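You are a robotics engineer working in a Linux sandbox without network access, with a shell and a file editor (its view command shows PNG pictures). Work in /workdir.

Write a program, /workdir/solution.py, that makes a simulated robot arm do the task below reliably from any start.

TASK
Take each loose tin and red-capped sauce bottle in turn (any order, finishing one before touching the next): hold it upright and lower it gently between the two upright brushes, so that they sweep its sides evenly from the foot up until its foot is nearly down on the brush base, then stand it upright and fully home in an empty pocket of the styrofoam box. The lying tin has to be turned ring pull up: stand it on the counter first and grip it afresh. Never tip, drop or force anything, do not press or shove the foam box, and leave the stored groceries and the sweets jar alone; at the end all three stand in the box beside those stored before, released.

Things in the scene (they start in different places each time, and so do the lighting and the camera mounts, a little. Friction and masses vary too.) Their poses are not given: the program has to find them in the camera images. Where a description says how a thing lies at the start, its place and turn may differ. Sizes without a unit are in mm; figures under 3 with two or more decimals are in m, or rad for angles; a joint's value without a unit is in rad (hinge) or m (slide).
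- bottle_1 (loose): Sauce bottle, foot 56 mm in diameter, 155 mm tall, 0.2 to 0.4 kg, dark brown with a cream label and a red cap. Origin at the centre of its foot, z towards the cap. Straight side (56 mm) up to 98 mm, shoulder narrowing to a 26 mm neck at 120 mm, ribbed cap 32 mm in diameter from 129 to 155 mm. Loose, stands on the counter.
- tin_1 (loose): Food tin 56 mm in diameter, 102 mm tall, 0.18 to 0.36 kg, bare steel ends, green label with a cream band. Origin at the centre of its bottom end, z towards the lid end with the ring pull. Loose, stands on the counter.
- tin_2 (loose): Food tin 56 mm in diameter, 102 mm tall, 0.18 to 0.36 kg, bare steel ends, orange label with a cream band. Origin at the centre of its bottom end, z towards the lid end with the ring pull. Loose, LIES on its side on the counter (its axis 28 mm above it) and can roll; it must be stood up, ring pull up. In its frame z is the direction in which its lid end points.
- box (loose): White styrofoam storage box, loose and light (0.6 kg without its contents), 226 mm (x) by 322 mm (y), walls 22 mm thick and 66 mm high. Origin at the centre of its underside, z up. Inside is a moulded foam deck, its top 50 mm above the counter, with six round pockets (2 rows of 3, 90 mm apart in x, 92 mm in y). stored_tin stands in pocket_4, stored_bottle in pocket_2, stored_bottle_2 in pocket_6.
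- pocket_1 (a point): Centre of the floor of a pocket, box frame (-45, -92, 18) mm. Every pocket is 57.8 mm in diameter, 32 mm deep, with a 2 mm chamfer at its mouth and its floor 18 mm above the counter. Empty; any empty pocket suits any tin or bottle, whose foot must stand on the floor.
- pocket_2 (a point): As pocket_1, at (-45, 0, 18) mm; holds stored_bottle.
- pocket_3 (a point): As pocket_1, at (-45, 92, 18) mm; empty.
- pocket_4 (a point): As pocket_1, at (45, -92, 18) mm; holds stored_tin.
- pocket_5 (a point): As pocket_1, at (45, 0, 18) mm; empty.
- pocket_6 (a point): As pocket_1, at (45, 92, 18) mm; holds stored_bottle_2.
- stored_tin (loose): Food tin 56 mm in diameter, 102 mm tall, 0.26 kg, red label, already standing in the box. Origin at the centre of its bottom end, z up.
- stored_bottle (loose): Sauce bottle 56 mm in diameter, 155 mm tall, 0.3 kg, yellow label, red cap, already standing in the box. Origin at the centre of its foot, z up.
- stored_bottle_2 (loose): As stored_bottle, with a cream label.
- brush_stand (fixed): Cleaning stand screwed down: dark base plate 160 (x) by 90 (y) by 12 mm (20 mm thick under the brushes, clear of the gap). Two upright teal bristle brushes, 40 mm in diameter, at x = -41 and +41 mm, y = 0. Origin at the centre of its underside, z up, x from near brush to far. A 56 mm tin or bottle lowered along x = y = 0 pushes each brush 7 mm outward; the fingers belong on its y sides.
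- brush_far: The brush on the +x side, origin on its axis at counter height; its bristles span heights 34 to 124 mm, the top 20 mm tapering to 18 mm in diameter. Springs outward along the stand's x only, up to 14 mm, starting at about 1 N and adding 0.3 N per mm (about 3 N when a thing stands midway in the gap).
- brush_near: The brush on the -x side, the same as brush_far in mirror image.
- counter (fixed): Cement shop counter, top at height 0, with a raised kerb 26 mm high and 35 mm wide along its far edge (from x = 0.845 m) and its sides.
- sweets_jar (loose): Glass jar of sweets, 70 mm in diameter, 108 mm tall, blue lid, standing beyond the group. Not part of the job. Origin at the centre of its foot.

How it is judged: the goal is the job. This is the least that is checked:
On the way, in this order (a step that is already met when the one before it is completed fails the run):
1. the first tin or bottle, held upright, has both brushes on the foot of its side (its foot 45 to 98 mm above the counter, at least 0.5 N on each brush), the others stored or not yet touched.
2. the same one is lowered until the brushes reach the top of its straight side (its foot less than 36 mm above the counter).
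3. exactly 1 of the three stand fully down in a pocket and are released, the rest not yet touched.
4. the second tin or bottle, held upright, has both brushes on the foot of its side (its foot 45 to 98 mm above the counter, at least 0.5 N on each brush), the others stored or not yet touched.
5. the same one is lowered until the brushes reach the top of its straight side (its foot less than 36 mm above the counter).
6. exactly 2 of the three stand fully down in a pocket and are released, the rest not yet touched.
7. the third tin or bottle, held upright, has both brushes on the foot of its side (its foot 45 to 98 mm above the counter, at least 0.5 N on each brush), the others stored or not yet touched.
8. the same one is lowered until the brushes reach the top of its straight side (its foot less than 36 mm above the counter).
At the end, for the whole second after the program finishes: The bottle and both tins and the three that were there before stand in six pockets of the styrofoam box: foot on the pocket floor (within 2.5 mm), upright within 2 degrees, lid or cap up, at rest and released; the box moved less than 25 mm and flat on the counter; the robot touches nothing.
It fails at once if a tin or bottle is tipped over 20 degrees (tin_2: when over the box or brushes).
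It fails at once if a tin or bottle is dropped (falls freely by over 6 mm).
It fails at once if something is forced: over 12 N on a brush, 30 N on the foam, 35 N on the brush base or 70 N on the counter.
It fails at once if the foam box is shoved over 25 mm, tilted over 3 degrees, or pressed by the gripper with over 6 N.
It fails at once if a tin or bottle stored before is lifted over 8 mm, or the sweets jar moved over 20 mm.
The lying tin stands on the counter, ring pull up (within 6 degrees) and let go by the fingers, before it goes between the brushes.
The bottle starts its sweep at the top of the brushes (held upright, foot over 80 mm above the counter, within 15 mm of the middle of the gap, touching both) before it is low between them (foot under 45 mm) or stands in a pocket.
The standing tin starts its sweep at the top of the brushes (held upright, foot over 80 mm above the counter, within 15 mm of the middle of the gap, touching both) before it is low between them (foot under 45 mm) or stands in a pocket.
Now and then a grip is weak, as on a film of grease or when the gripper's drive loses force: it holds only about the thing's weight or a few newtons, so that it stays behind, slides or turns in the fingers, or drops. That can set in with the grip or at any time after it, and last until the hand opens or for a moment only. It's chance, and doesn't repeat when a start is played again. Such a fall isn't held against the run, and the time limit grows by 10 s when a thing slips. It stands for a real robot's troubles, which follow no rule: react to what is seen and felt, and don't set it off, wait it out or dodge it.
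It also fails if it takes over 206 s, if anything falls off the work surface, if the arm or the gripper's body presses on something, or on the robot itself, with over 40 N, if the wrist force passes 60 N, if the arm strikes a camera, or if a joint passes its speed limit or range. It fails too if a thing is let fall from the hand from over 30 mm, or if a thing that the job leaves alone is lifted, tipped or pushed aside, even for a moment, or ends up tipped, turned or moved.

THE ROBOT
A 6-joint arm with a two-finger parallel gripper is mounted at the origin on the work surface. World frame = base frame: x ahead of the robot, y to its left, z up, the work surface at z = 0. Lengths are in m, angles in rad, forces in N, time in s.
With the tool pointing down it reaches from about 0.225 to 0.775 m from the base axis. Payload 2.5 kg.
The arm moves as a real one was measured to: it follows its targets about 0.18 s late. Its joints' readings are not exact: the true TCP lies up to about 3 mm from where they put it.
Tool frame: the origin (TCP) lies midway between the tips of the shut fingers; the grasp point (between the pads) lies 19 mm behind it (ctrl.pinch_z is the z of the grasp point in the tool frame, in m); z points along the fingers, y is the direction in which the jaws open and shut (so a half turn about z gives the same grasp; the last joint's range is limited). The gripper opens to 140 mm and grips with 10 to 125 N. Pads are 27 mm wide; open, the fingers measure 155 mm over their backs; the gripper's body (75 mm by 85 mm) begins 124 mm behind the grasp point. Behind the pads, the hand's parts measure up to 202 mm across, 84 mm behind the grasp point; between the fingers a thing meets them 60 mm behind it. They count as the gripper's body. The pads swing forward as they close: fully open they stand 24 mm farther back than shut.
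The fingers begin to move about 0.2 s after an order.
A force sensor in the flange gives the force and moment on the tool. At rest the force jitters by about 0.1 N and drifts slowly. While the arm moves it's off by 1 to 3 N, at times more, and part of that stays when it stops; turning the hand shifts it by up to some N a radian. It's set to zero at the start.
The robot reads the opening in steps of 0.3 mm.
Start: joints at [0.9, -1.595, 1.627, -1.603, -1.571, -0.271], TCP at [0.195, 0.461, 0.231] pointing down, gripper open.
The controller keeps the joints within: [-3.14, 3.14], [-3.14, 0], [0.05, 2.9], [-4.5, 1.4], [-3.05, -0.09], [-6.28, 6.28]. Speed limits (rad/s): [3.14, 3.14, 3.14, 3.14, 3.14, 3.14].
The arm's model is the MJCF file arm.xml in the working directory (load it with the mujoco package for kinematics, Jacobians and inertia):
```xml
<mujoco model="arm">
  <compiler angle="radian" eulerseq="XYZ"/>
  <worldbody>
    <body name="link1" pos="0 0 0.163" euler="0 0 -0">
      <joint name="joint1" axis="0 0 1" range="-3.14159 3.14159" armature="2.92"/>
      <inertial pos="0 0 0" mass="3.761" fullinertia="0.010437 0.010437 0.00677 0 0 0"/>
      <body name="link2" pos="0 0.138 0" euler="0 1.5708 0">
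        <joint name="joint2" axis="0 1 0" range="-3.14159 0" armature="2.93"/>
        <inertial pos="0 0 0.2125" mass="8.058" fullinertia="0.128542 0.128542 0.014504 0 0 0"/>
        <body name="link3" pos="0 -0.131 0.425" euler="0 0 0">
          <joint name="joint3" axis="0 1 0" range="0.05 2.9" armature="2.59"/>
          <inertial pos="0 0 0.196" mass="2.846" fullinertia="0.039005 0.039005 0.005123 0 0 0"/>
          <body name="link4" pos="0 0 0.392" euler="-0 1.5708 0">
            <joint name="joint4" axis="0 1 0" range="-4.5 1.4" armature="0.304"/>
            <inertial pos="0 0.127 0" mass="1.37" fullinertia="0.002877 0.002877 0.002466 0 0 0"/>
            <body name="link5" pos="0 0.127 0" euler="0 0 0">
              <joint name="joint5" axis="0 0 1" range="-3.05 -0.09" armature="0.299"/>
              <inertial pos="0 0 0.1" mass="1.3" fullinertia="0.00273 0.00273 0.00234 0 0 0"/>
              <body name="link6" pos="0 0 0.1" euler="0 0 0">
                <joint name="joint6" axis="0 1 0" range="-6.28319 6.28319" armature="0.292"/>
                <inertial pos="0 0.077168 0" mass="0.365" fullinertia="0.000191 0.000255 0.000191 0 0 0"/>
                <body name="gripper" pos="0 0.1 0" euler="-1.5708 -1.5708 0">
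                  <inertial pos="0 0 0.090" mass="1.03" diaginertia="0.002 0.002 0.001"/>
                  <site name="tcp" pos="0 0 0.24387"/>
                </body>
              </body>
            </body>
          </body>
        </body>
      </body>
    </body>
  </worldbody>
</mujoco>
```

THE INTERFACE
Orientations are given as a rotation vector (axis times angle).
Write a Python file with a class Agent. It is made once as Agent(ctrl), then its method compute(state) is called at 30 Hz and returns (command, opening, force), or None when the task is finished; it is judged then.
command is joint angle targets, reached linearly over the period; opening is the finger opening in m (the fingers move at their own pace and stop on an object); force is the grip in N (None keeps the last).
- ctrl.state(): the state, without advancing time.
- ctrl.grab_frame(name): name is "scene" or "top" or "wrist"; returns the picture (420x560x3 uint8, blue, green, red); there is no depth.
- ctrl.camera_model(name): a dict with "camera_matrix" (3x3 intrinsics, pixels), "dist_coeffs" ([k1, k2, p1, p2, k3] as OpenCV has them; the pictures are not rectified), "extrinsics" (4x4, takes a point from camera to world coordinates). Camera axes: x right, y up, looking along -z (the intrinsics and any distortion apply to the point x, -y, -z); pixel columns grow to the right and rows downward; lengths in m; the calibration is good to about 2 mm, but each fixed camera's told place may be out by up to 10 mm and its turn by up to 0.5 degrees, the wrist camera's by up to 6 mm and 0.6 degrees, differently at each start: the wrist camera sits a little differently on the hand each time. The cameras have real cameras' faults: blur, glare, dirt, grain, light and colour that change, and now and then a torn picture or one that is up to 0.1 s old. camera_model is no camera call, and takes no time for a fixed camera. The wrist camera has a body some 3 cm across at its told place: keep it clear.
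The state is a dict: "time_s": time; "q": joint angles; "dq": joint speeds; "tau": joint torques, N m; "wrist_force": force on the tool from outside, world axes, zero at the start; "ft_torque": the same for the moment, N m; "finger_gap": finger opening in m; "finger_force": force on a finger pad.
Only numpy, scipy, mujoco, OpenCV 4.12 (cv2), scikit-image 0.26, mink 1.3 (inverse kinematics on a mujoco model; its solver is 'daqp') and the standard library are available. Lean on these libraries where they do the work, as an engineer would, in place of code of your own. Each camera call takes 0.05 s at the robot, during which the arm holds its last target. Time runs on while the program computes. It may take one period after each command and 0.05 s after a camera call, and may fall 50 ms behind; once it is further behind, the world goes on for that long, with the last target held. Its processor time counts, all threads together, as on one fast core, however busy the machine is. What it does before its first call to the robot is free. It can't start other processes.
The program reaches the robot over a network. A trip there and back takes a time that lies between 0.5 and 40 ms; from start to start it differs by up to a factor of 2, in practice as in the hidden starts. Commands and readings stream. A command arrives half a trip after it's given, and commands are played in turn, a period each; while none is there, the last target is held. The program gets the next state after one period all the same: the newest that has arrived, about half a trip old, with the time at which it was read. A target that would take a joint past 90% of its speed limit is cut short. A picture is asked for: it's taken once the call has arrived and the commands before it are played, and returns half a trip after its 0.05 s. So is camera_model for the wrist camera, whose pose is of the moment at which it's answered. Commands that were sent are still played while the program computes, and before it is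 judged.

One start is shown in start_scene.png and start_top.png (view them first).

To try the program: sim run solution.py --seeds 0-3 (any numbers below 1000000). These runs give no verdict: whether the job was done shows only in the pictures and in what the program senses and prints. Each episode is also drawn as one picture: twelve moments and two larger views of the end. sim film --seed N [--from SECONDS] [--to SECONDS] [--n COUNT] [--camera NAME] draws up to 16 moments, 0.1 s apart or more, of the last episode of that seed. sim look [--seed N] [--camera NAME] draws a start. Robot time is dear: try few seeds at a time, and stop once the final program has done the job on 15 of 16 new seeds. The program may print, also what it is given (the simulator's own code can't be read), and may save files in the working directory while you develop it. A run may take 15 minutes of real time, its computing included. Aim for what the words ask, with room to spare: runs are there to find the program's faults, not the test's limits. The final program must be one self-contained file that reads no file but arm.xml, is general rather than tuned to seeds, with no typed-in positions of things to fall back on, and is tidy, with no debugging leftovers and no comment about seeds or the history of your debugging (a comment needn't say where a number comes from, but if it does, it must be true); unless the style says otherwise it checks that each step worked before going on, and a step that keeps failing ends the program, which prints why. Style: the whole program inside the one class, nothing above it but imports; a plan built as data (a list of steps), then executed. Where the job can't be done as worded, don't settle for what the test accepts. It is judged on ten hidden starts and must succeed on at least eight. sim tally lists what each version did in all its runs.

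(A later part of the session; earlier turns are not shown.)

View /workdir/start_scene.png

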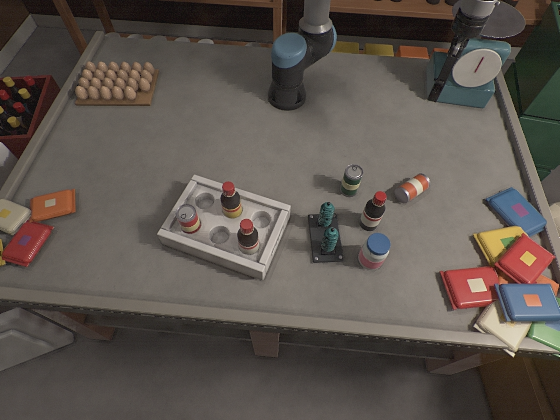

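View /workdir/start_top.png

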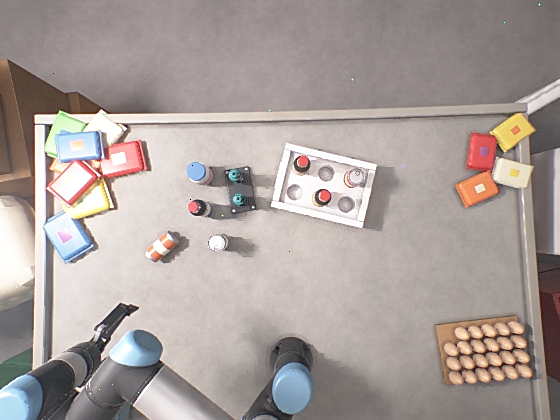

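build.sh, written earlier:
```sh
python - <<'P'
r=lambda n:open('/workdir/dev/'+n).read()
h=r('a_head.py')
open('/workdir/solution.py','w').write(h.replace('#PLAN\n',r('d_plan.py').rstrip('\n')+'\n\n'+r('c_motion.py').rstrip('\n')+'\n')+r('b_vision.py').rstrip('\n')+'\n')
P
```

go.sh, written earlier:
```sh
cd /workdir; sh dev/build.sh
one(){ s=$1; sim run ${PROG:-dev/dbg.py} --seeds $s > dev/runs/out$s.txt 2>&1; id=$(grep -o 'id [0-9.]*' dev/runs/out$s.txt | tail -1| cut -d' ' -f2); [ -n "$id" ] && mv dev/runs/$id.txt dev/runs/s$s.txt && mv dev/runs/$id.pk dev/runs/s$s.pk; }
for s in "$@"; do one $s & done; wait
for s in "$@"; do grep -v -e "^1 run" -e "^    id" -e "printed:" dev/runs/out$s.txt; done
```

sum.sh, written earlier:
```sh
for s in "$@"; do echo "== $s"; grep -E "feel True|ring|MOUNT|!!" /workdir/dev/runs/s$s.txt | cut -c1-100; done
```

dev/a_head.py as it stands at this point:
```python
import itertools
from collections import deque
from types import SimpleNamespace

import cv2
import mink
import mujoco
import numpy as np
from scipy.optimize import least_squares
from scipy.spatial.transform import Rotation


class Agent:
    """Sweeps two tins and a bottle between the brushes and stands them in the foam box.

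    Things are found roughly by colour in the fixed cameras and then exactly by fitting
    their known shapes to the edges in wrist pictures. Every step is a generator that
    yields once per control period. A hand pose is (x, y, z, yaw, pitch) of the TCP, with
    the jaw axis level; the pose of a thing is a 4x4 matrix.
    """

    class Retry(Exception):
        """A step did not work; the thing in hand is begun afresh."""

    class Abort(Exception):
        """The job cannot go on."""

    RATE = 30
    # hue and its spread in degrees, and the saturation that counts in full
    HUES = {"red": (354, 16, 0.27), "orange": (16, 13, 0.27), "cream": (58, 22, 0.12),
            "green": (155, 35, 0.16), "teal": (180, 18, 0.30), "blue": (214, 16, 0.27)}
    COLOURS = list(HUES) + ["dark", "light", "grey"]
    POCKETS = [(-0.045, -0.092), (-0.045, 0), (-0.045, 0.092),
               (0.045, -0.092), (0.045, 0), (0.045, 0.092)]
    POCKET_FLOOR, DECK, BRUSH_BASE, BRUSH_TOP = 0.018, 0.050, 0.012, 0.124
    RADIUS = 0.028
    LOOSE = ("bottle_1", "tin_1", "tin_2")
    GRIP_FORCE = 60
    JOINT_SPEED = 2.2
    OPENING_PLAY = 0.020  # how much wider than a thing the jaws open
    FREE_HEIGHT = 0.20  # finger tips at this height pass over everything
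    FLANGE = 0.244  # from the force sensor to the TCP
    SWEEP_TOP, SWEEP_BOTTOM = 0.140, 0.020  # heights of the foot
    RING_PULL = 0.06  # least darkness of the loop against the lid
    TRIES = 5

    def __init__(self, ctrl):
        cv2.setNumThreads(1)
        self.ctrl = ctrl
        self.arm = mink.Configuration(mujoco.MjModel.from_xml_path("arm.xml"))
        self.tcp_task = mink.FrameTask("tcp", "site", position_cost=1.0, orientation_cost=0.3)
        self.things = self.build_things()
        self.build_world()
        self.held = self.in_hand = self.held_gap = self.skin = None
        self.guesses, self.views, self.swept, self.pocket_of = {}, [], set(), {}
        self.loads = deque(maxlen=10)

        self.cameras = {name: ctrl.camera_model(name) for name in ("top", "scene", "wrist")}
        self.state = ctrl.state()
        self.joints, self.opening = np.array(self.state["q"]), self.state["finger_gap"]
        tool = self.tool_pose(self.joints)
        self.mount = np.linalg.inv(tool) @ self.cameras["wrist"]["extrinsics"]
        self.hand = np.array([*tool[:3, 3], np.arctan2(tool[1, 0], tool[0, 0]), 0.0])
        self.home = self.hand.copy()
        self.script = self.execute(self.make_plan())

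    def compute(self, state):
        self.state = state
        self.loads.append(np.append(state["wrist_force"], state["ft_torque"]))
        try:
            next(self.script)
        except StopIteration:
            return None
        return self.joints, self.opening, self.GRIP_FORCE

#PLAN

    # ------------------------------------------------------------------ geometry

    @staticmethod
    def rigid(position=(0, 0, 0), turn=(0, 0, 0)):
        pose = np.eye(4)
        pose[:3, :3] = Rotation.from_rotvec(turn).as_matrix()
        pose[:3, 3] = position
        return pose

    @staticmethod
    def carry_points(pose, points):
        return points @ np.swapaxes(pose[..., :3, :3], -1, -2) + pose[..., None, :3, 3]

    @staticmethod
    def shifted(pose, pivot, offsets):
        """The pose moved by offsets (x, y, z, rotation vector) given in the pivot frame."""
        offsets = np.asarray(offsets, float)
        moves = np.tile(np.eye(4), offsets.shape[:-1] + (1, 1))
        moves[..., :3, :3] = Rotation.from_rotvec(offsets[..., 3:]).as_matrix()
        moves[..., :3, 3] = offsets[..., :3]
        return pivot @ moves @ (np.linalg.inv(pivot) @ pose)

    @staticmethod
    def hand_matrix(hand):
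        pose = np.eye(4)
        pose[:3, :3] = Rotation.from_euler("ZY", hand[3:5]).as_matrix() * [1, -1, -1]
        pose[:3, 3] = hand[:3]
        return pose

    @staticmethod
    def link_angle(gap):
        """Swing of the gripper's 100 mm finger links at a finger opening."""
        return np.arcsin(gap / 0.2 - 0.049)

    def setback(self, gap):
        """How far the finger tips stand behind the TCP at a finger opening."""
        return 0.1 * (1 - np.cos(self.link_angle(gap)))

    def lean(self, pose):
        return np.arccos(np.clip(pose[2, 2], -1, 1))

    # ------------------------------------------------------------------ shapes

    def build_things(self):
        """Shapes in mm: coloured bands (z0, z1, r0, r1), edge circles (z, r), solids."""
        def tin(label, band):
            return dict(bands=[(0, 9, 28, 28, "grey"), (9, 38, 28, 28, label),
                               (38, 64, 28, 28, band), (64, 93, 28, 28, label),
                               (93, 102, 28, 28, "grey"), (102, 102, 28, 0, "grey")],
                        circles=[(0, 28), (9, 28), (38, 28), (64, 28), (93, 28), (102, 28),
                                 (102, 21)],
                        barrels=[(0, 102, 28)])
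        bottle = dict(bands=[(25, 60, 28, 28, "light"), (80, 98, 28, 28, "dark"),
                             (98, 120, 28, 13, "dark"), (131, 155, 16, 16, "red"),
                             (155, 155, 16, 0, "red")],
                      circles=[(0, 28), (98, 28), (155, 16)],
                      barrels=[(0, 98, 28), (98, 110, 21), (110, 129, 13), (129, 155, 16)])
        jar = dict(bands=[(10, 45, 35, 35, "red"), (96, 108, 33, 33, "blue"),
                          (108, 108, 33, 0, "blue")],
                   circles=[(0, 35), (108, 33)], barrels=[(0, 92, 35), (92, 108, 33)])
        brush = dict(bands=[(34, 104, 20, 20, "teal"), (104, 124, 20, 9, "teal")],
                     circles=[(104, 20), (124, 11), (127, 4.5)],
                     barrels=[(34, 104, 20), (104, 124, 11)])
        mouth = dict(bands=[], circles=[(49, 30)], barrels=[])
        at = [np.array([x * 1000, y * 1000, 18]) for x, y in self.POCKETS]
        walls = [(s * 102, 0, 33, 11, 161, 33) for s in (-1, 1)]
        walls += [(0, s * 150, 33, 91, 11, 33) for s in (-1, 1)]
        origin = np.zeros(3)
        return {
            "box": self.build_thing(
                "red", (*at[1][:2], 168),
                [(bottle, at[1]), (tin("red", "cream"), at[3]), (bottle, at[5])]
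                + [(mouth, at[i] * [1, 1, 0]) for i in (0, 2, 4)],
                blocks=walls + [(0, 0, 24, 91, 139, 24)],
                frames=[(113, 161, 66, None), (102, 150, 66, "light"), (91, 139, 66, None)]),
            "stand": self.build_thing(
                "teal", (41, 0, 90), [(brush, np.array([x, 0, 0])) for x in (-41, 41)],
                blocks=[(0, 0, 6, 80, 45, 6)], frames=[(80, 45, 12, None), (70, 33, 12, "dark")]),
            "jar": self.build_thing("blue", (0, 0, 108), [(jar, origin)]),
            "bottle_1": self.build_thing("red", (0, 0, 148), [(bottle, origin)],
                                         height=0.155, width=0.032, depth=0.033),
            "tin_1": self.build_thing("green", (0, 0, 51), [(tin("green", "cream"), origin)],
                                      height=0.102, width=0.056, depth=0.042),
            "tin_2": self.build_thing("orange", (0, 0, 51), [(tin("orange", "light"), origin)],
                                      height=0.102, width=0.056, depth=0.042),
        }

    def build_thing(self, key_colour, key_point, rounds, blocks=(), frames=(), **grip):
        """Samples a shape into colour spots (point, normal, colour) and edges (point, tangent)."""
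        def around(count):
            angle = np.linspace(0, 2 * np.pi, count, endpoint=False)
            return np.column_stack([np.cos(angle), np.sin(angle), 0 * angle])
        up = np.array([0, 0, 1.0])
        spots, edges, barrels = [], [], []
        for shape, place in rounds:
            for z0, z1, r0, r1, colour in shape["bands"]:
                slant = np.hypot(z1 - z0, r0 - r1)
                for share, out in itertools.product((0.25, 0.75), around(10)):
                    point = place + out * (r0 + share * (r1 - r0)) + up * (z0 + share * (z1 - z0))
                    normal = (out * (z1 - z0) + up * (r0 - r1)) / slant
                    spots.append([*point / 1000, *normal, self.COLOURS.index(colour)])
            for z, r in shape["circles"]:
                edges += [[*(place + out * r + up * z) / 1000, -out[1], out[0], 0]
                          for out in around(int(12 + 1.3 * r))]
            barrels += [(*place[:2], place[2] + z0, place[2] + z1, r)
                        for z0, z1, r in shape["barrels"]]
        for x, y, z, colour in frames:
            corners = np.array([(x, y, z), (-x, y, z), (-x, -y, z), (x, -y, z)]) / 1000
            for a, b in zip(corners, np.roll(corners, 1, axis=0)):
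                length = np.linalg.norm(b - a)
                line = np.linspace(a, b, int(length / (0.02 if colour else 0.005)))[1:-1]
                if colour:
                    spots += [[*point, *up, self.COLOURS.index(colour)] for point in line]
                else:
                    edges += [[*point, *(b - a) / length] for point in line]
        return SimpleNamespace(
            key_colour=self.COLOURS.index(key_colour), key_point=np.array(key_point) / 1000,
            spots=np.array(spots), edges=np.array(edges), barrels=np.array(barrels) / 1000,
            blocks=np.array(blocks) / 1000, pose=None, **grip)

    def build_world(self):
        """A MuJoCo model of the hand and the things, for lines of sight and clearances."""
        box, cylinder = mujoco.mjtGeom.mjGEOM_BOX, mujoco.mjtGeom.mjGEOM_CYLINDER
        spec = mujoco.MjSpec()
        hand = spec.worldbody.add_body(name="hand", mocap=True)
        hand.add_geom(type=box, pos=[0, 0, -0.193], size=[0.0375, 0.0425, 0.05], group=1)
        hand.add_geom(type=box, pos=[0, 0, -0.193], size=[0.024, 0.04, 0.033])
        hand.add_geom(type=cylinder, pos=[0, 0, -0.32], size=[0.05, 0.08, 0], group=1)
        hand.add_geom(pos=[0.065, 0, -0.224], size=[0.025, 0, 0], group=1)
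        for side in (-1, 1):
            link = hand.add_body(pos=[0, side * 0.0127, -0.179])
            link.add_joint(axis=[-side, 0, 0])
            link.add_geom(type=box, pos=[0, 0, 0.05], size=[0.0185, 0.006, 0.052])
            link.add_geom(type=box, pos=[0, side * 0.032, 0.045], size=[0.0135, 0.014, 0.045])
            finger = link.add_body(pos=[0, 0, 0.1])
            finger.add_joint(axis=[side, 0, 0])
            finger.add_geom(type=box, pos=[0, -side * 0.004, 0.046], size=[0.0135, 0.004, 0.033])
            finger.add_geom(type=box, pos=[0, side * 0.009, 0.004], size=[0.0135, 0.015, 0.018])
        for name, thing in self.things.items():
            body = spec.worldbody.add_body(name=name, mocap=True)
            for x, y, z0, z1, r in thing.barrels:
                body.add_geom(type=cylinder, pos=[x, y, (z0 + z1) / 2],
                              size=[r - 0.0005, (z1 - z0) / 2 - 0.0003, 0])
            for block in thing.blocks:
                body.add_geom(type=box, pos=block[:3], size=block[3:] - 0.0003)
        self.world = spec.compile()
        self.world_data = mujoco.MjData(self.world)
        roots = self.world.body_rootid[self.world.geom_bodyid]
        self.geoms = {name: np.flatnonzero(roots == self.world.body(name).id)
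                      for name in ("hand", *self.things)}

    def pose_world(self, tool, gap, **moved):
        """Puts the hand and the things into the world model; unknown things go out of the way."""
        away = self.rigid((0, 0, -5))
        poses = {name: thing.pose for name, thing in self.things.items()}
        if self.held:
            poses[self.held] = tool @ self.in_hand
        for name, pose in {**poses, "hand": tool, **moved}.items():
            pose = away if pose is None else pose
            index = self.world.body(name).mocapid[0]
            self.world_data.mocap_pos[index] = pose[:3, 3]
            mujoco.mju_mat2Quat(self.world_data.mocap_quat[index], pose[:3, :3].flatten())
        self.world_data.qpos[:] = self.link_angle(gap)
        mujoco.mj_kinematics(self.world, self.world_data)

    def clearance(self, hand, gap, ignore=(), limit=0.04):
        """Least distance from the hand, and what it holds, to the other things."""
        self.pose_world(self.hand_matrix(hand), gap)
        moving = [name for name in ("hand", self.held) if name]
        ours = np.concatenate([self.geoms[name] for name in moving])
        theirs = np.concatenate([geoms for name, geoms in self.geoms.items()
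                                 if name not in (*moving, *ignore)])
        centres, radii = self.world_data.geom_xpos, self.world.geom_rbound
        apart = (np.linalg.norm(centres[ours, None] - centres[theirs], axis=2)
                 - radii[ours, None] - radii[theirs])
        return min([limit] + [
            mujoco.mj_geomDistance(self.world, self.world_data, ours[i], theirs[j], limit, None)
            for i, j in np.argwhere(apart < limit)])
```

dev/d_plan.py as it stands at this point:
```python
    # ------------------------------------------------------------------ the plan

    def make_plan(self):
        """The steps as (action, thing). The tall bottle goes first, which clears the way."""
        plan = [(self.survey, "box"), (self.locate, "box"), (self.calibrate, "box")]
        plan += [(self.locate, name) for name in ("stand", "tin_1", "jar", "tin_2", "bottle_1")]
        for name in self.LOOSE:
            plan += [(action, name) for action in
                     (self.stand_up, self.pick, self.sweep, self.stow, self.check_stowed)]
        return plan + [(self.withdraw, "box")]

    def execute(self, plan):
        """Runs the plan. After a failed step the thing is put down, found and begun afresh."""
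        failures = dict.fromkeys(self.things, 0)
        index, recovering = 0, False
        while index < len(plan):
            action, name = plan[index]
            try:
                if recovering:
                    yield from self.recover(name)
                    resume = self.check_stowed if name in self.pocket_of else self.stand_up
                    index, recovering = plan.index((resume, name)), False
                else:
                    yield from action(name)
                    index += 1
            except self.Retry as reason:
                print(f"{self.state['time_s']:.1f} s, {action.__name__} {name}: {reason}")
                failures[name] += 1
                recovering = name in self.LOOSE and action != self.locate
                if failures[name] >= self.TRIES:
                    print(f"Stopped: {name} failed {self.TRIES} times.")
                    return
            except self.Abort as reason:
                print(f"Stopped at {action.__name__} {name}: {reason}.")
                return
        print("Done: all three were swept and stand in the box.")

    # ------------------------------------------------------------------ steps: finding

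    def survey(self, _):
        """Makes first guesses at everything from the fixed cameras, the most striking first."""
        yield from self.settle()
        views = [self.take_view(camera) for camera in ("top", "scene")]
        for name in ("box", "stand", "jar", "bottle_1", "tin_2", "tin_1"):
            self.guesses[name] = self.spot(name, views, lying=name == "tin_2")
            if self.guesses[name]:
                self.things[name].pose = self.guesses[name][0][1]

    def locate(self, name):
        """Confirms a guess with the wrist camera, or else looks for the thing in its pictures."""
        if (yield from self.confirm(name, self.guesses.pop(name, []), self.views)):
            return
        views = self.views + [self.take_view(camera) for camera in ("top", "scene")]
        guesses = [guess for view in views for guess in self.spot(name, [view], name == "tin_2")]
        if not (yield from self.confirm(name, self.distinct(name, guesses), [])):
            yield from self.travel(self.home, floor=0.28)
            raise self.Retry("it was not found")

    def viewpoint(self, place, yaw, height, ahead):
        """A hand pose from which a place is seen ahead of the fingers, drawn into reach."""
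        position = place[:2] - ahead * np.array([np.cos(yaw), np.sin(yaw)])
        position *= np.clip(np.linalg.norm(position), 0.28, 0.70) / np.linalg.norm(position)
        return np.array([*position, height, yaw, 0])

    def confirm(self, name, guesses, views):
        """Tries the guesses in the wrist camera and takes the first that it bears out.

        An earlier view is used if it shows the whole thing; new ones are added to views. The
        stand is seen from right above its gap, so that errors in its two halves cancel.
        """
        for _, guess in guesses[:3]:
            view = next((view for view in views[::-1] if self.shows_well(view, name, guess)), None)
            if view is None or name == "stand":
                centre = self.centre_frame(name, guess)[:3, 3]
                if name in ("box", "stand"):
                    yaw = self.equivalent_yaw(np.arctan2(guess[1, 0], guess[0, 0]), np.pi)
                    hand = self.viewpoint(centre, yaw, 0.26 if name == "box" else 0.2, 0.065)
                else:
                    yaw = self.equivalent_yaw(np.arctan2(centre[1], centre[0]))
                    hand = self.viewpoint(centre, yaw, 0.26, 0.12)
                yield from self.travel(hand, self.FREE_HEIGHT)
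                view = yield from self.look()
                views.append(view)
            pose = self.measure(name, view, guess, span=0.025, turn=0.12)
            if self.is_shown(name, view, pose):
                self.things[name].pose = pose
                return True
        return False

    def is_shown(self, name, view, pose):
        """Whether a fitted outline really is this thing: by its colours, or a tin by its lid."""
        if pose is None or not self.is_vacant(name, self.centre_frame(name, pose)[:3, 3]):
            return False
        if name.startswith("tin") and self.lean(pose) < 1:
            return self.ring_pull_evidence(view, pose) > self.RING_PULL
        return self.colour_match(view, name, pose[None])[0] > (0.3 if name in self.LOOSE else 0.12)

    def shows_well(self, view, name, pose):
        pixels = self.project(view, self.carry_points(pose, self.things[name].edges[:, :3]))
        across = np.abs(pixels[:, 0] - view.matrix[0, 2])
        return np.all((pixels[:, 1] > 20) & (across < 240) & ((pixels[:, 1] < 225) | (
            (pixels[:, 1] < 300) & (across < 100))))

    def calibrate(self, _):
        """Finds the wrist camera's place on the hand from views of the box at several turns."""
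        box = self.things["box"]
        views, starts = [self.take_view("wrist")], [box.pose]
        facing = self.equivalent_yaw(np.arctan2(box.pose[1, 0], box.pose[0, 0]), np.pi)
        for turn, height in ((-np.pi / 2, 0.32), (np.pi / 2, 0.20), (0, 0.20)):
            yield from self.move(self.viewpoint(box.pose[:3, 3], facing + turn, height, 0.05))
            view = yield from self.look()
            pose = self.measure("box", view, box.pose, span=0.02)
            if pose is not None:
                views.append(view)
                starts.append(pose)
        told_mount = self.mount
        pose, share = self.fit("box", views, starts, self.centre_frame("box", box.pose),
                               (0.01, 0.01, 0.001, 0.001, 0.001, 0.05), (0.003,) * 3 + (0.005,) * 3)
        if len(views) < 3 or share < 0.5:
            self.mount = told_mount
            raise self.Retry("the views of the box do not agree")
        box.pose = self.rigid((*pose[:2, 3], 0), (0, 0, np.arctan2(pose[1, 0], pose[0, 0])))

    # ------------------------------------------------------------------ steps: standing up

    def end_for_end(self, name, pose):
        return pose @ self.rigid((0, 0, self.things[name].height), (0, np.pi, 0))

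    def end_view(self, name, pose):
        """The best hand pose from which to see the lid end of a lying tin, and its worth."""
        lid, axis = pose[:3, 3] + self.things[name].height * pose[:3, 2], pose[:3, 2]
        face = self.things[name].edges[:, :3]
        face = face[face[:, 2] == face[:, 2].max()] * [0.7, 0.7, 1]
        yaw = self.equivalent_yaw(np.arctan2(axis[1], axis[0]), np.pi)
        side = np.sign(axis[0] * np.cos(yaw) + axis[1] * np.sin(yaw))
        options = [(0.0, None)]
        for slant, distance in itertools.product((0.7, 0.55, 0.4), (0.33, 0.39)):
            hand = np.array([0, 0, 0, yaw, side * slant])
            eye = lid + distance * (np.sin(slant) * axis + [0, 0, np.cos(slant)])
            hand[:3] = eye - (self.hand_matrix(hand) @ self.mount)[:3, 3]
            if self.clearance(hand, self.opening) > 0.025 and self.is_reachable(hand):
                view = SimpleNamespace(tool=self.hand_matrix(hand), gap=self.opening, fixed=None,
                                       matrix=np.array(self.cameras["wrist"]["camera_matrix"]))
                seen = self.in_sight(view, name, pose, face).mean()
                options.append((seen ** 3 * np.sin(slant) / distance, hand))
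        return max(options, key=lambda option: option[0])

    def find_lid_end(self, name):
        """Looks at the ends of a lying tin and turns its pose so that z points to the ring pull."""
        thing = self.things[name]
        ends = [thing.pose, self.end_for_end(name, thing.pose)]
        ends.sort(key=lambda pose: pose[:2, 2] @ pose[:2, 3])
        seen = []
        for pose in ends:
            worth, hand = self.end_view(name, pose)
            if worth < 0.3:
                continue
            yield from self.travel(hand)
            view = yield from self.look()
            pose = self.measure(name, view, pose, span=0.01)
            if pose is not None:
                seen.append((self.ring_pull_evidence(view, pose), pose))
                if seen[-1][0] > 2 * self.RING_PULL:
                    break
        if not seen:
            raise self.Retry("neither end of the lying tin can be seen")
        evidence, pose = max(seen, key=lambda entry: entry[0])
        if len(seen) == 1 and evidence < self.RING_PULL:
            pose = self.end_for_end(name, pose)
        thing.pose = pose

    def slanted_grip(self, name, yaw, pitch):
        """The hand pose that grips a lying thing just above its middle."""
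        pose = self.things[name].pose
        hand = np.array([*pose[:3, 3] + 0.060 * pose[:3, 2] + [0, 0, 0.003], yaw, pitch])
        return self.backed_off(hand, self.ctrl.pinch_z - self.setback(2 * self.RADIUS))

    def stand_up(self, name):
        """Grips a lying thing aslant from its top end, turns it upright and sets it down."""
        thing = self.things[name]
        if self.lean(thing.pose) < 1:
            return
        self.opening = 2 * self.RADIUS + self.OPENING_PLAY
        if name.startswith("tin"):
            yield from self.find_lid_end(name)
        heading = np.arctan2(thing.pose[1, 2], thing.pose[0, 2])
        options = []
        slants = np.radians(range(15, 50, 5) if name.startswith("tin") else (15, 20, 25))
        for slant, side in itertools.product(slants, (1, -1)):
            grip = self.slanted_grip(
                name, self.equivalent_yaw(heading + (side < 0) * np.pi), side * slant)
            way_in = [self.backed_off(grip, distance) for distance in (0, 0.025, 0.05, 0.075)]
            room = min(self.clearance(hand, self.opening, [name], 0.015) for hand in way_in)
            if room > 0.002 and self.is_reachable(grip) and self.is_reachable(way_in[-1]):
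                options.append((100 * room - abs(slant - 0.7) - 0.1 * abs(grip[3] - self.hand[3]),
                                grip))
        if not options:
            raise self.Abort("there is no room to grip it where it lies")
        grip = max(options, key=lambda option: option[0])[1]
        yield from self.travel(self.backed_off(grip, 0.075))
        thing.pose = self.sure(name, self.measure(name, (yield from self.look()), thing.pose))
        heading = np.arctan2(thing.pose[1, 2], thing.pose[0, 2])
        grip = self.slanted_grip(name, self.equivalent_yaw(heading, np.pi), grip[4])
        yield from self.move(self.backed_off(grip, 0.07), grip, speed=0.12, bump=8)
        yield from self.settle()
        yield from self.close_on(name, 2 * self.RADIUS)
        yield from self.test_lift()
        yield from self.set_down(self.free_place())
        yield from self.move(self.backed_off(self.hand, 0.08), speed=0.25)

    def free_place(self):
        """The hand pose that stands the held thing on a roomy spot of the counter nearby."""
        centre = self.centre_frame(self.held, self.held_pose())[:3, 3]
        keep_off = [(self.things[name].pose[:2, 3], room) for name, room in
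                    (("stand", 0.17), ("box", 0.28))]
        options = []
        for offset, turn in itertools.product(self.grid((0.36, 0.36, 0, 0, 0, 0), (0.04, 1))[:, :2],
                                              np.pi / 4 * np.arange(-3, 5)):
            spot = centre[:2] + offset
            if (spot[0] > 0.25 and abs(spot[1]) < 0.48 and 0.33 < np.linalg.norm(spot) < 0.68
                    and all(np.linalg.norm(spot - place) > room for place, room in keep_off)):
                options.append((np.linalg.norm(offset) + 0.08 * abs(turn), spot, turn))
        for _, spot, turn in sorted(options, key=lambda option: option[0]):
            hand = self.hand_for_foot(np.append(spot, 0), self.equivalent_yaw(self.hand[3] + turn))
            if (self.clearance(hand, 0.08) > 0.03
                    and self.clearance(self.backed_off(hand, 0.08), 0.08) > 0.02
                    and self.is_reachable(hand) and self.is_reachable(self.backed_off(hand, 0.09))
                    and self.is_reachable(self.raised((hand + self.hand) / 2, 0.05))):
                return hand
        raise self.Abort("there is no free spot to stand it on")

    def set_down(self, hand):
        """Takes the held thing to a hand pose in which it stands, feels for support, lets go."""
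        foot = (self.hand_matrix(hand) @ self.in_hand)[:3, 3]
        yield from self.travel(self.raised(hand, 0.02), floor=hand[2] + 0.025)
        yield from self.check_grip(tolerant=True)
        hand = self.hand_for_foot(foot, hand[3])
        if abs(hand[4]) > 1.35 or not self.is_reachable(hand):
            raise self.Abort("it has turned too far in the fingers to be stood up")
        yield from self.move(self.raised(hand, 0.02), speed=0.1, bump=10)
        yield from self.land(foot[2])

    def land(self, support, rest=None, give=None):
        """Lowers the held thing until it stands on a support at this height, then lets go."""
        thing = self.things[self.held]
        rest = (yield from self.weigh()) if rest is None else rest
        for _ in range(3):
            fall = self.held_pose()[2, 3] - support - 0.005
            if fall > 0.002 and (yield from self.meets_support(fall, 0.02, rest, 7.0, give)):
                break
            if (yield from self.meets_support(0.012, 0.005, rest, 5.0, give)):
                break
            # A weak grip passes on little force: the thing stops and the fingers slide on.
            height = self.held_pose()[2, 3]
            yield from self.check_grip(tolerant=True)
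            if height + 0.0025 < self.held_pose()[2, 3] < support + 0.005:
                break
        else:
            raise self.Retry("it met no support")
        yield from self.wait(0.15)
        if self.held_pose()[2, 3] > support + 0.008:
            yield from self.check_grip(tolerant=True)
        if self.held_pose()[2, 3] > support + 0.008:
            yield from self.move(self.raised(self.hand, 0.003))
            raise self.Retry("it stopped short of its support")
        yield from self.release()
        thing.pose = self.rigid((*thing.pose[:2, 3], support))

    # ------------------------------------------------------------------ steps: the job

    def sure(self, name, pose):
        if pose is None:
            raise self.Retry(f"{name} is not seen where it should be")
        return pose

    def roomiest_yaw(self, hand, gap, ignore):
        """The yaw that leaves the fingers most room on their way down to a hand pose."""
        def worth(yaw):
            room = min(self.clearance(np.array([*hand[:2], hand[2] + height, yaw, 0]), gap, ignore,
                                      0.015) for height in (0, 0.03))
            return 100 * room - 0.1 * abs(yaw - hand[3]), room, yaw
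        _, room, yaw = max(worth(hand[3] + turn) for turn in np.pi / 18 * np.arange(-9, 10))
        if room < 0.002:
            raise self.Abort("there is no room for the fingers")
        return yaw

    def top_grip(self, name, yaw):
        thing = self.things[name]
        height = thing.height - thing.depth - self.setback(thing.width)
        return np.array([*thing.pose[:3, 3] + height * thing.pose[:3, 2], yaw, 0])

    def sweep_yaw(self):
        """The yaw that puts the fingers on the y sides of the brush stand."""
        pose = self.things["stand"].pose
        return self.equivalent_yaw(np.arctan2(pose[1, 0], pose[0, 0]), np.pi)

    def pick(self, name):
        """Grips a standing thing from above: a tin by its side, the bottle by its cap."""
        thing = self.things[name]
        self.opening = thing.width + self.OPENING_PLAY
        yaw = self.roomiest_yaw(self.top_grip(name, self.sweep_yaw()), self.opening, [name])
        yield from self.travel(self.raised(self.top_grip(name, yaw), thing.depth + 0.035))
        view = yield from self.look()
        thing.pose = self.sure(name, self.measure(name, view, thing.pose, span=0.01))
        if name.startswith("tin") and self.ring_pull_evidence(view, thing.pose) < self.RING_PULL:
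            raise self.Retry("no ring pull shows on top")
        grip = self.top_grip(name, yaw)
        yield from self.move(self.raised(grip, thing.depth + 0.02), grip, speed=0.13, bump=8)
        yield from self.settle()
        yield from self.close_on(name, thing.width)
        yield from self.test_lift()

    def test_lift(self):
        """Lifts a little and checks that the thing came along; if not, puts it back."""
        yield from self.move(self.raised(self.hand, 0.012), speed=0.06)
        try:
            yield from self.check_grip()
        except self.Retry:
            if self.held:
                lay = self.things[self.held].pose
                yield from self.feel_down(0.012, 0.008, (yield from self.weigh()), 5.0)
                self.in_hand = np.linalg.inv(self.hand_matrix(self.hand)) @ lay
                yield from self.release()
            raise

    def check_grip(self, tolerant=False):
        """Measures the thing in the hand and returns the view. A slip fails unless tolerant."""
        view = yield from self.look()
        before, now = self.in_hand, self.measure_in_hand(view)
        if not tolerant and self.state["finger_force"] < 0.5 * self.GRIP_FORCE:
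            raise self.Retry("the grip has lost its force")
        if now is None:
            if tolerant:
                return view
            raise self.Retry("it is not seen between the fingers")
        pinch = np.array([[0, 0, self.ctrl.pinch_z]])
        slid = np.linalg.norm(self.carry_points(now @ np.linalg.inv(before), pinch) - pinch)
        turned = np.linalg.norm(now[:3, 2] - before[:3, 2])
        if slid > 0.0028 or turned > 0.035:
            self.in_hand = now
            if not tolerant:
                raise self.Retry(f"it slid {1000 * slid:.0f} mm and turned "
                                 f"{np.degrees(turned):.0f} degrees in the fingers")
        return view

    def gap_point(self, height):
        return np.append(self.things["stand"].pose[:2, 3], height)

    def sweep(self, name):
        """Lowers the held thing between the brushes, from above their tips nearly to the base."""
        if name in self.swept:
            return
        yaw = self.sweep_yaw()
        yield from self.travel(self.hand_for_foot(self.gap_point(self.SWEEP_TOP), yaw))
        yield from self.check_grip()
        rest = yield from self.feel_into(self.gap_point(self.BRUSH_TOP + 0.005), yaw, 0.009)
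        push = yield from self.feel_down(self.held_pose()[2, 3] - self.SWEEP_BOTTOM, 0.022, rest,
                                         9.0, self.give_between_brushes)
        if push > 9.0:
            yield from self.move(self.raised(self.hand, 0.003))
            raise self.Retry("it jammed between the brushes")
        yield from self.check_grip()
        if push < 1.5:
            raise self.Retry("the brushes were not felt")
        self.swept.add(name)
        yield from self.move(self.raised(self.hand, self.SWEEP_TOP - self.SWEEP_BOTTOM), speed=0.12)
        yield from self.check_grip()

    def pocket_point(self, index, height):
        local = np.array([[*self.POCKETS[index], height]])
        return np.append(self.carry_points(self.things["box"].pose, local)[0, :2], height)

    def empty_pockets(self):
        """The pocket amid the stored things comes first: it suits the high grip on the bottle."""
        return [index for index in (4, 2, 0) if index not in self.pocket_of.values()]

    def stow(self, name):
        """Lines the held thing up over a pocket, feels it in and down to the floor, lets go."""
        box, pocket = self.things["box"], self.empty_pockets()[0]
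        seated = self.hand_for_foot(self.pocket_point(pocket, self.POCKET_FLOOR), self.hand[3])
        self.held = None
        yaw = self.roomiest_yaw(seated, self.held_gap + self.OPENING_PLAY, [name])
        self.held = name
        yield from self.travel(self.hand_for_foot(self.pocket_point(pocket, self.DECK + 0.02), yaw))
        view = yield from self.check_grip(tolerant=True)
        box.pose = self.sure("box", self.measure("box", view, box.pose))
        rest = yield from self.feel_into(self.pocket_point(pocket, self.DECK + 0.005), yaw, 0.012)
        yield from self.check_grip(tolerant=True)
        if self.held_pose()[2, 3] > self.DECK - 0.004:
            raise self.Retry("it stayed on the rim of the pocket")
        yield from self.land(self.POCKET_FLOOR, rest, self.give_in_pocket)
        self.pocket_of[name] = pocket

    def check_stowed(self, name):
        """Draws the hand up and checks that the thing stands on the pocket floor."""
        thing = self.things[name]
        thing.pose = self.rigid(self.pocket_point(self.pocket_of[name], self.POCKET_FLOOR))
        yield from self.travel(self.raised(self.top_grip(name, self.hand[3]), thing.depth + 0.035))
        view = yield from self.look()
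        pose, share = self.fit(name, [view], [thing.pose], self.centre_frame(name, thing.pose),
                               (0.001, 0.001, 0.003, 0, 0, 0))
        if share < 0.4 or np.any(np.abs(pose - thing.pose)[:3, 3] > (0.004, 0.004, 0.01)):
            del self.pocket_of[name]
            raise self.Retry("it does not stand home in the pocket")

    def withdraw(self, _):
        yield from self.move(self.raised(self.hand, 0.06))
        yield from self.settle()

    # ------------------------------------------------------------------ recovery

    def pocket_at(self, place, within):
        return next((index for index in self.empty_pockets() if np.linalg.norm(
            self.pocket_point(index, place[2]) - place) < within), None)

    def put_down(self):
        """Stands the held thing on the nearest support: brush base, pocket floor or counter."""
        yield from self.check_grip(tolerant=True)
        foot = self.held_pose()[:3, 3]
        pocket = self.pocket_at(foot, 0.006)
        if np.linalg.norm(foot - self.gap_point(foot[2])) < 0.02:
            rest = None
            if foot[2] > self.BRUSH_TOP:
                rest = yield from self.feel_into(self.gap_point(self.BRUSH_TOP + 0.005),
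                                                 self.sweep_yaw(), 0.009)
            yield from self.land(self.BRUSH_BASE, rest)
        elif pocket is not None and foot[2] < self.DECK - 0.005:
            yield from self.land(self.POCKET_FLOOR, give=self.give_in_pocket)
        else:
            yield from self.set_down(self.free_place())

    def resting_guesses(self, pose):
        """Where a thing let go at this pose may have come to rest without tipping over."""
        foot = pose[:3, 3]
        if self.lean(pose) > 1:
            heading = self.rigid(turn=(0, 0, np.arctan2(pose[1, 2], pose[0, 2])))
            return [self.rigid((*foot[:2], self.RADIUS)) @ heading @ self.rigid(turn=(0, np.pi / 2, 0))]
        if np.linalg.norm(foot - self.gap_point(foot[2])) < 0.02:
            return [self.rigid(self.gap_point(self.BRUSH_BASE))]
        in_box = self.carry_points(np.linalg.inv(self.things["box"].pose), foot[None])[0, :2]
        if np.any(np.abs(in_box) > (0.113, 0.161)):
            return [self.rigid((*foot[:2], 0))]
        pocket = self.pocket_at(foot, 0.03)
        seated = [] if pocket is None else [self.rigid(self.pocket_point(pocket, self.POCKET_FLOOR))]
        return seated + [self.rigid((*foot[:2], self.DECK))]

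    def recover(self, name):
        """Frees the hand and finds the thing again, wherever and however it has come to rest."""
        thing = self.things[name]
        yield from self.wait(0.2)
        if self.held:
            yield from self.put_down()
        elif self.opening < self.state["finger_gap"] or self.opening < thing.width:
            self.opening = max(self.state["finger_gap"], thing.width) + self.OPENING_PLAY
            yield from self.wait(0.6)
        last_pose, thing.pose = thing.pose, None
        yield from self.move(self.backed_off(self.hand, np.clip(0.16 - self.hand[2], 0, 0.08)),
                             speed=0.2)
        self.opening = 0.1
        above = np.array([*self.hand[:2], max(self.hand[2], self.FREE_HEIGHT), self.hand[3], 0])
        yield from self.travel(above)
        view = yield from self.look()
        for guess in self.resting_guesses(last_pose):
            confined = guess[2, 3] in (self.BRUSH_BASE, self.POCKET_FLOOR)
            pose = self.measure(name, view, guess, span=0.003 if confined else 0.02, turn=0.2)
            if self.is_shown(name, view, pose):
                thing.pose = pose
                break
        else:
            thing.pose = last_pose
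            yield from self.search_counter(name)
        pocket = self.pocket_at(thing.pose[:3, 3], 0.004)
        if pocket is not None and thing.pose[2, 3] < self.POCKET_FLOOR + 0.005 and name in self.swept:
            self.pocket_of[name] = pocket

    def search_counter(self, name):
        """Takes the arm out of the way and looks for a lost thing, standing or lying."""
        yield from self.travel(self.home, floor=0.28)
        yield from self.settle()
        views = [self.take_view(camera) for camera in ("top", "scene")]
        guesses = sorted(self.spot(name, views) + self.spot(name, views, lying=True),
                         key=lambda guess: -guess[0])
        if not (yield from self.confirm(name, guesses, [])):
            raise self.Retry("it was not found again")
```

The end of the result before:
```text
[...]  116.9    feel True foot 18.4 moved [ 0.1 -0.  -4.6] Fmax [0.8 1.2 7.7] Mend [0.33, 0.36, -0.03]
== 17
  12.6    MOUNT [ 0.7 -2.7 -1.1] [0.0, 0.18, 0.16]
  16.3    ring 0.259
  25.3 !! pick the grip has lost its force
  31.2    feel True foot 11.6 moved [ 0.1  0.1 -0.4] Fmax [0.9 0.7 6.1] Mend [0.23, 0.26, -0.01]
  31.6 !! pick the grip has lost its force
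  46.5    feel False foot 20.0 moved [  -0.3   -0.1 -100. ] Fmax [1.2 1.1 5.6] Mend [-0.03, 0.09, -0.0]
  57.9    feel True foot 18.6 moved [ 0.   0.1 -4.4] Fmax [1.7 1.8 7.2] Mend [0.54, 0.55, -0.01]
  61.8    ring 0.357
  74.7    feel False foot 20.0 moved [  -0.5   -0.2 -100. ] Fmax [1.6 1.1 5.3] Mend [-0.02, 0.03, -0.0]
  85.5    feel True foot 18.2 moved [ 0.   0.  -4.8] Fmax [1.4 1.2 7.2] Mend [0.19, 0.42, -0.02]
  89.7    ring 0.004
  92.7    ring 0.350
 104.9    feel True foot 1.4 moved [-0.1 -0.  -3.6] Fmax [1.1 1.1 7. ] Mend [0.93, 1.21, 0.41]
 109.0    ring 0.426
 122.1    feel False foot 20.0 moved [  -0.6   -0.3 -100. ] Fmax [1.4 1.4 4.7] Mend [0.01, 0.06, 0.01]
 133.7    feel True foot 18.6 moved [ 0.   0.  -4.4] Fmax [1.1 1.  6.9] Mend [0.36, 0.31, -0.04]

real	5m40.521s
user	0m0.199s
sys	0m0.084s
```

```bash
cd /workdir; awk '$1>80 && $1<92' dev/runs/s9.txt | cut -c1-120;  awk '$1>21 && $1<33' dev/runs/s17.txt | cut -c1-120
sed -i 's/RING_PULL = 0.06 /RING_PULL = 0.045 /' dev/a_head.py; sed -i 's/> 2 \* self.RING_PULL/> 2.5 * self.RING_PULL/' dev/d_plan.py
cat > dev/mk.py <<'E'
base=open('/workdir/dev/dbg.py').read()
open('/workdir/dev/injA.py','w').write(base+'''
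Dbg=Agent
class Agent(Dbg):
    errs=[(5.5,0),(4.5,0),(-5.5,0),(-2,-4),(0,0),(-2,1.5)]
    def feel_into(s,foot,yaw,depth):
        e=s.errs.pop(0) if s.errs else (0,0); s.p('   feel True INJECT',e)
        return (yield from super().feel_into(foot+[e[0]/1000,e[1]/1000,0],yaw,depth))
''')
T='''
Dbg=Agent
class Agent(Dbg):
    todo=%s
    left=0
    def compute(s,st):
        r=super().compute(st)
        if r and s.held and s.todo:
            name,cond,n=s.todo[0]; p=s.held_pose(); z=p[2,3]; lean=s.lean(p); swept=name in s.swept
            dg=np.linalg.norm(p[:2,3]-s.gap_point(0)[:2]); db=np.linalg.norm(p[:2,3]-s.things['box'].pose[:2,3])
            if s.held==name and eval(cond): s.todo.pop(0); s.left=n; s.g=st['finger_gap']+.006; s.p('!! INJECT',cond,p[:3,3]*1000)
        if r and s.left: s.left-=1; return r[0],s.g,r[2]
        return r
'''
open('/workdir/dev/injB.py','w').write(base+T%'''[('bottle_1','dg<.01 and z<.07',8),('tin_1','swept and db<.13 and z<.072',8),('tin_2','lean<.8',10)]''')
open('/workdir/dev/injC.py','w').write(base+T%'''[('bottle_1','z>.13',8),('tin_1','swept and dg<.01 and z>.06',3),('tin_2','lean<.1 and z>.12',10)]''')
E
python dev/mk.py; sh dev/build.sh
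(PROG=dev/injA.py sh dev/go.sh 1 & sleep 2; PROG=dev/injB.py sh dev/go.sh 3 & sleep 2; PROG=dev/injC.py sh dev/go.sh 5 & wait); sh dev/sum.sh 1 3 5
```

```text
  80.1    fit tin_2 [29] [284.3 315.9  28. ] yaw -16.7 share 0.71 col 0.56
  80.1    ring 0.003
  82.9    fit tin_2 [30] [380.7 286.7  28. ] yaw 163.5 share 0.67 col 0.53
  84.7 close_on tin_2 [336.4 299.8  14.5 -16.5 -40. ]
  85.4    fit tin_2 [31] [380.3 286.5  28.2] yaw 163.5 share 0.56 col 0.58
  86.3    inhand [-19.1   0.4 -33.6] -50.0 -> [-29.1   0.4 -26.3] -50.0 like 0.79
  88.7    feel False foot 28.0 moved [  0.   0. -12.] Fmax [1.9 0.9 5. ] Mend [-0.14, -0.61, 0.03]
  88.7 release [336.4 299.8  14.5 -16.5 -40. ]
  89.1 !! stand_up the grip has lost its force
  89.1 recover tin_2 [336.4 299.8  14.5 -16.5 -40. ]
  21.2 close_on bottle_1 [531.1  89.2 121.4  23.3   0. ]
  21.9    fit bottle_1 [11] [531.1  89.2   0.1] yaw -0.0 share 0.86 col 0.48
  22.8    inhand [ -0.    0.1 -13.6] -0.0 -> [-0.   0.1 -1.6] -0.0 like 0.90
  24.9    feel False foot 0.0 moved [  0.   0. -12.] Fmax [0.9 0.8 3.1] Mend [0.07, 0.1, 0.02]
  24.9 release [531.1  89.2 121.4  23.3   0. ]
  25.3 !! pick the grip has lost its force
  25.3 recover bottle_1 [531.1  89.2 121.4  23.3   0. ]
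  26.7    fit bottle_1 [13] [531.7  89.4   0. ] yaw 0.0 share 0.80 col 0.37
  26.7 stand_up bottle_1 [531.1  89.2 200.   23.3   0. ]
  26.7 pick bottle_1 [531.1  89.2 200.   23.3   0. ]
  27.6    fit bottle_1 [14] [531.6  89.5   0. ] yaw 0.0 share 0.81 col 0.43
  29.1 close_on bottle_1 [531.6  89.5 121.4  23.3   0. ]
  29.8    fit bottle_1 [15] [531.8  89.4   0.2] yaw -0.0 share 0.88 col 0.47
  30.7    inhand [ -0.1   0.1 -13.6] -0.0 -> [-0.1  0.1 -1.6] -0.0 like 0.91
  31.2    feel True foot 11.6 moved [ 0.1  0.1 -0.4] Fmax [0.9 0.7 6.1] Mend [0.23, 0.26, -0.01]
  31.2 release [531.7  89.6 132.9  23.3  -0. ]
  31.6 !! pick the grip has lost its force
  31.6 recover bottle_1 [531.7  89.6 132.9  23.3  -0. ]
seed 3: ran (48.98 s, 2.1 s of it while the program computed)
  peaks (forces smoothed over 0.04 s; joint_speed as a share of its limit): {'wrist_N': 12.26, 'joint_speed': 0.65}
    26.4 s, pick bottle_1: it slid 3 mm and turned 1 degrees in the fingers
    39.9 s, sweep bottle_1: it slipped out of the fingers
    Stopped at stand_up bottle_1: there is no room to grip it where it lies.
seed 3 drawn, picture: /workdir/pics/film_38_3.png
seed 1: ran (137.87 s, 2.42 s of it while the program computed)
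  peaks (forces smoothed over 0.04 s; joint_speed as a share of its limit): {'wrist_N': 7.31, 'joint_speed': 0.65}
    Done: all three were swept and stand in the box.
seed 1 drawn, picture: /workdir/pics/film_37_1.png
seed 5: ran (172.52 s, 3.31 s of it while the program computed)
  peaks (forces smoothed over 0.04 s; joint_speed as a share of its limit): {'wrist_N': 10.79, 'joint_speed': 0.66}
    26.4 s, sweep bottle_1: it slipped out of the fingers
    77.8 s, sweep tin_1: it slid 24 mm and turned 0 degrees in the fingers
    126.1 s, pick tin_2: it slid 3 mm and turned 2 degrees in the fingers
    133.8 s, sweep tin_2: it slipped out of the fingers
    Done: all three were swept and stand in the box.
seed 5 drawn, picture: /workdir/pics/film_39_5.png
== 1
  12.7    MOUNT [3.  3.4 3.1] [-0.05, -0.2, 0.02]
  16.4    ring 0.217
  27.1    feel True INJECT (5.5, 0)
  34.6    feel False foot 20.0 moved [  -4.    -0.6 -100. ] Fmax [2.4 1.1 4.7] Mend [0.0, 0.09, 0.0]
  40.1    feel True INJECT (4.5, 0)
  41.7    feel True foot 53.1 moved [-0.1  0.1 -1.9] Fmax [1.6 0.7 5.4] Mend [0.21, 0.39, -0.0]
  47.4    feel True foot 21.6 moved [-0.2  0.1 -1.4] Fmax [2.2 0.8 5.9] Mend [0.41, 0.9, 0.01]
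  51.6    ring 0.394
  57.3    feel True INJECT (-5.5, 0)
  59.3    feel True foot 124.0 moved [-0.  0. -5.] Fmax [0.7 0.6 3.9] Mend [0.01, 0.17, -0.01]
  66.7    feel False foot 20.0 moved [   2.7    0.4 -100. ] Fmax [2.5 1.1 4.8] Mend [0.03, -0.06, 0.01]
  71.4    feel True INJECT (-2, -4)
  73.4    feel True foot 50.5 moved [ 0.   0.  -4.5] Fmax [0.9 0.6 7. ] Mend [0.16, 0.37, -0.04]
  75.2    feel True foot 50.4 moved [ 0.   0.  -4.6] Fmax [0.5 1.3 7.2] Mend [0.18, 0.34, -0.02]
  77.0    feel True foot 50.4 moved [-0.1  0.1 -4.6] Fmax [0.7 1.  5.8] Mend [0.18, 0.23, 0.01]
  82.5    feel True foot 18.6 moved [-0.   0.  -4.4] Fmax [0.8 0.9 6.8] Mend [0.11, 0.26, -0.0]
  86.1    ring 0.010
  88.1    ring 0.125
 101.2    feel True foot -0.4 moved [ 0.   0.  -5.4] Fmax [1.  0.7 5.6] Mend [1.26, 0.24, 0.27]
 105.5    ring 0.319
 111.1    feel True INJECT (0, 0)
 118.5    feel False foot 20.0 moved [  -0.9   -0.1 -100. ] Fmax [1.6 0.8 3.8] Mend [0.03, 0.05, -0.0]
 124.2    feel True INJECT (-2, 1.5)
 126.3    feel True foot 50.1 moved [-0.1  0.1 -4.9] Fmax [0.8 0.5 6.8] Mend [0.39, 0.46, 0.03]
 128.2    feel True foot 50.1 moved [-0.1  0.1 -4.9] Fmax [1.1 0.9 5.1] Mend [0.35, 0.36, -0.01]
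 133.8    feel True foot 18.4 moved [ 0.   0.1 -4.6] Fmax [1.1 0.6 6. ] Mend [0.31, 0.11, -0.01]
== 3
  12.7    MOUNT [-1.2 -0.   1. ] [0.12, -0.26, -0.02]
  16.2    ring 0.257
  26.0    feel True foot 3.2 moved [-0.  -0.  -5.8] Fmax [ 2.3  0.8 11. ] Mend [-0.29, 0.75, -0.03]
  26.4 !! pick it slid 3 mm and turned 1 degrees in the fingers
  39.3 !! INJECT dg<.01 and z<.07 [532.5  -7.5  69.4]
  39.9 !! sweep it slipped out of the fingers
  47.4 !! stand_up there is no room to grip it where it lies
== 5
  13.0    MOUNT [-2.6 -4.1  4.1] [-0.14, -0.08, 0.14]
  16.8    ring 0.304
  25.8 !! INJECT z>.13 [348.3 273.2 133.2]
  26.4 !! sweep it slipped out of the fingers
  46.9    feel False foot 20.0 moved [   0.    0. -100.] Fmax [0.7 1.3 5.7] Mend [0.01, 0.03, 0.02]
  58.4    feel True foot 18.7 moved [ 0.1  0.1 -4.3] Fmax [0.9 1.8 7. ] Mend [0.67, 0.38, -0.03]
  62.5    ring 0.377
  75.4    feel False foot 20.0 moved [  -0.2   -0.  -100. ] Fmax [1.2 1.  4.4] Mend [0.0, 0.05, -0.01]
  76.4 !! INJECT swept and dg<.01 and z>.06 [505.1 175.   62.5]
  77.8 !! sweep it slid 24 mm and turned 0 degrees in the fingers
  84.7    feel True foot 13.5 moved [ 0.   0.  -3.5] Fmax [1.6 0.8 6.5] Mend [0.04, 0.45, 0.02]
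  86.7    ring 0.328
  87.8    ring 0.371
 100.1    feel True foot 18.3 moved [ 0.   0.  -4.7] Fmax [0.7 1.2 6.6] Mend [0.39, 0.33, -0.01]
 106.4    ring 0.327
 117.5    feel True foot 1.0 moved [-0. -0. -4.] Fmax [0.9 1.7 7.1] Mend [0.78, 1.52, 0.51]
 121.2    ring 0.428
 125.7    feel True foot 3.4 moved [-0.  -0.  -5.7] Fmax [1.6 1.2 8.3] Mend [-0.33, 0.58, -0.02]
 126.1 !! pick it slid 3 mm and turned 2 degrees in the fingers
 128.0    ring 0.324
 129.2    ring 0.425
 133.2 !! INJECT lean<.1 and z>.12 [450.8 395.3 124.5]
 133.8 !! sweep it slipped out of the fingers
 139.7    ring 0.212
 141.7    ring 0.402
 154.8    feel False foot 20.0 moved [  -1.1   -0.2 -100. ] Fmax [1.1 1.  4.8] Mend [-0.02, 0.07, 0.02]
 162.8    feel True foot 50.0 moved [-0.1  0.  -5. ] Fmax [1.3 0.9 6.2] Mend [0.37, 0.4, 0.02]
 168.4    feel True foot 18.4 moved [-0.   0.1 -4.6] Fmax [1.1 0.6 5.9] Mend [0.31, 0.24, -0.0]
```

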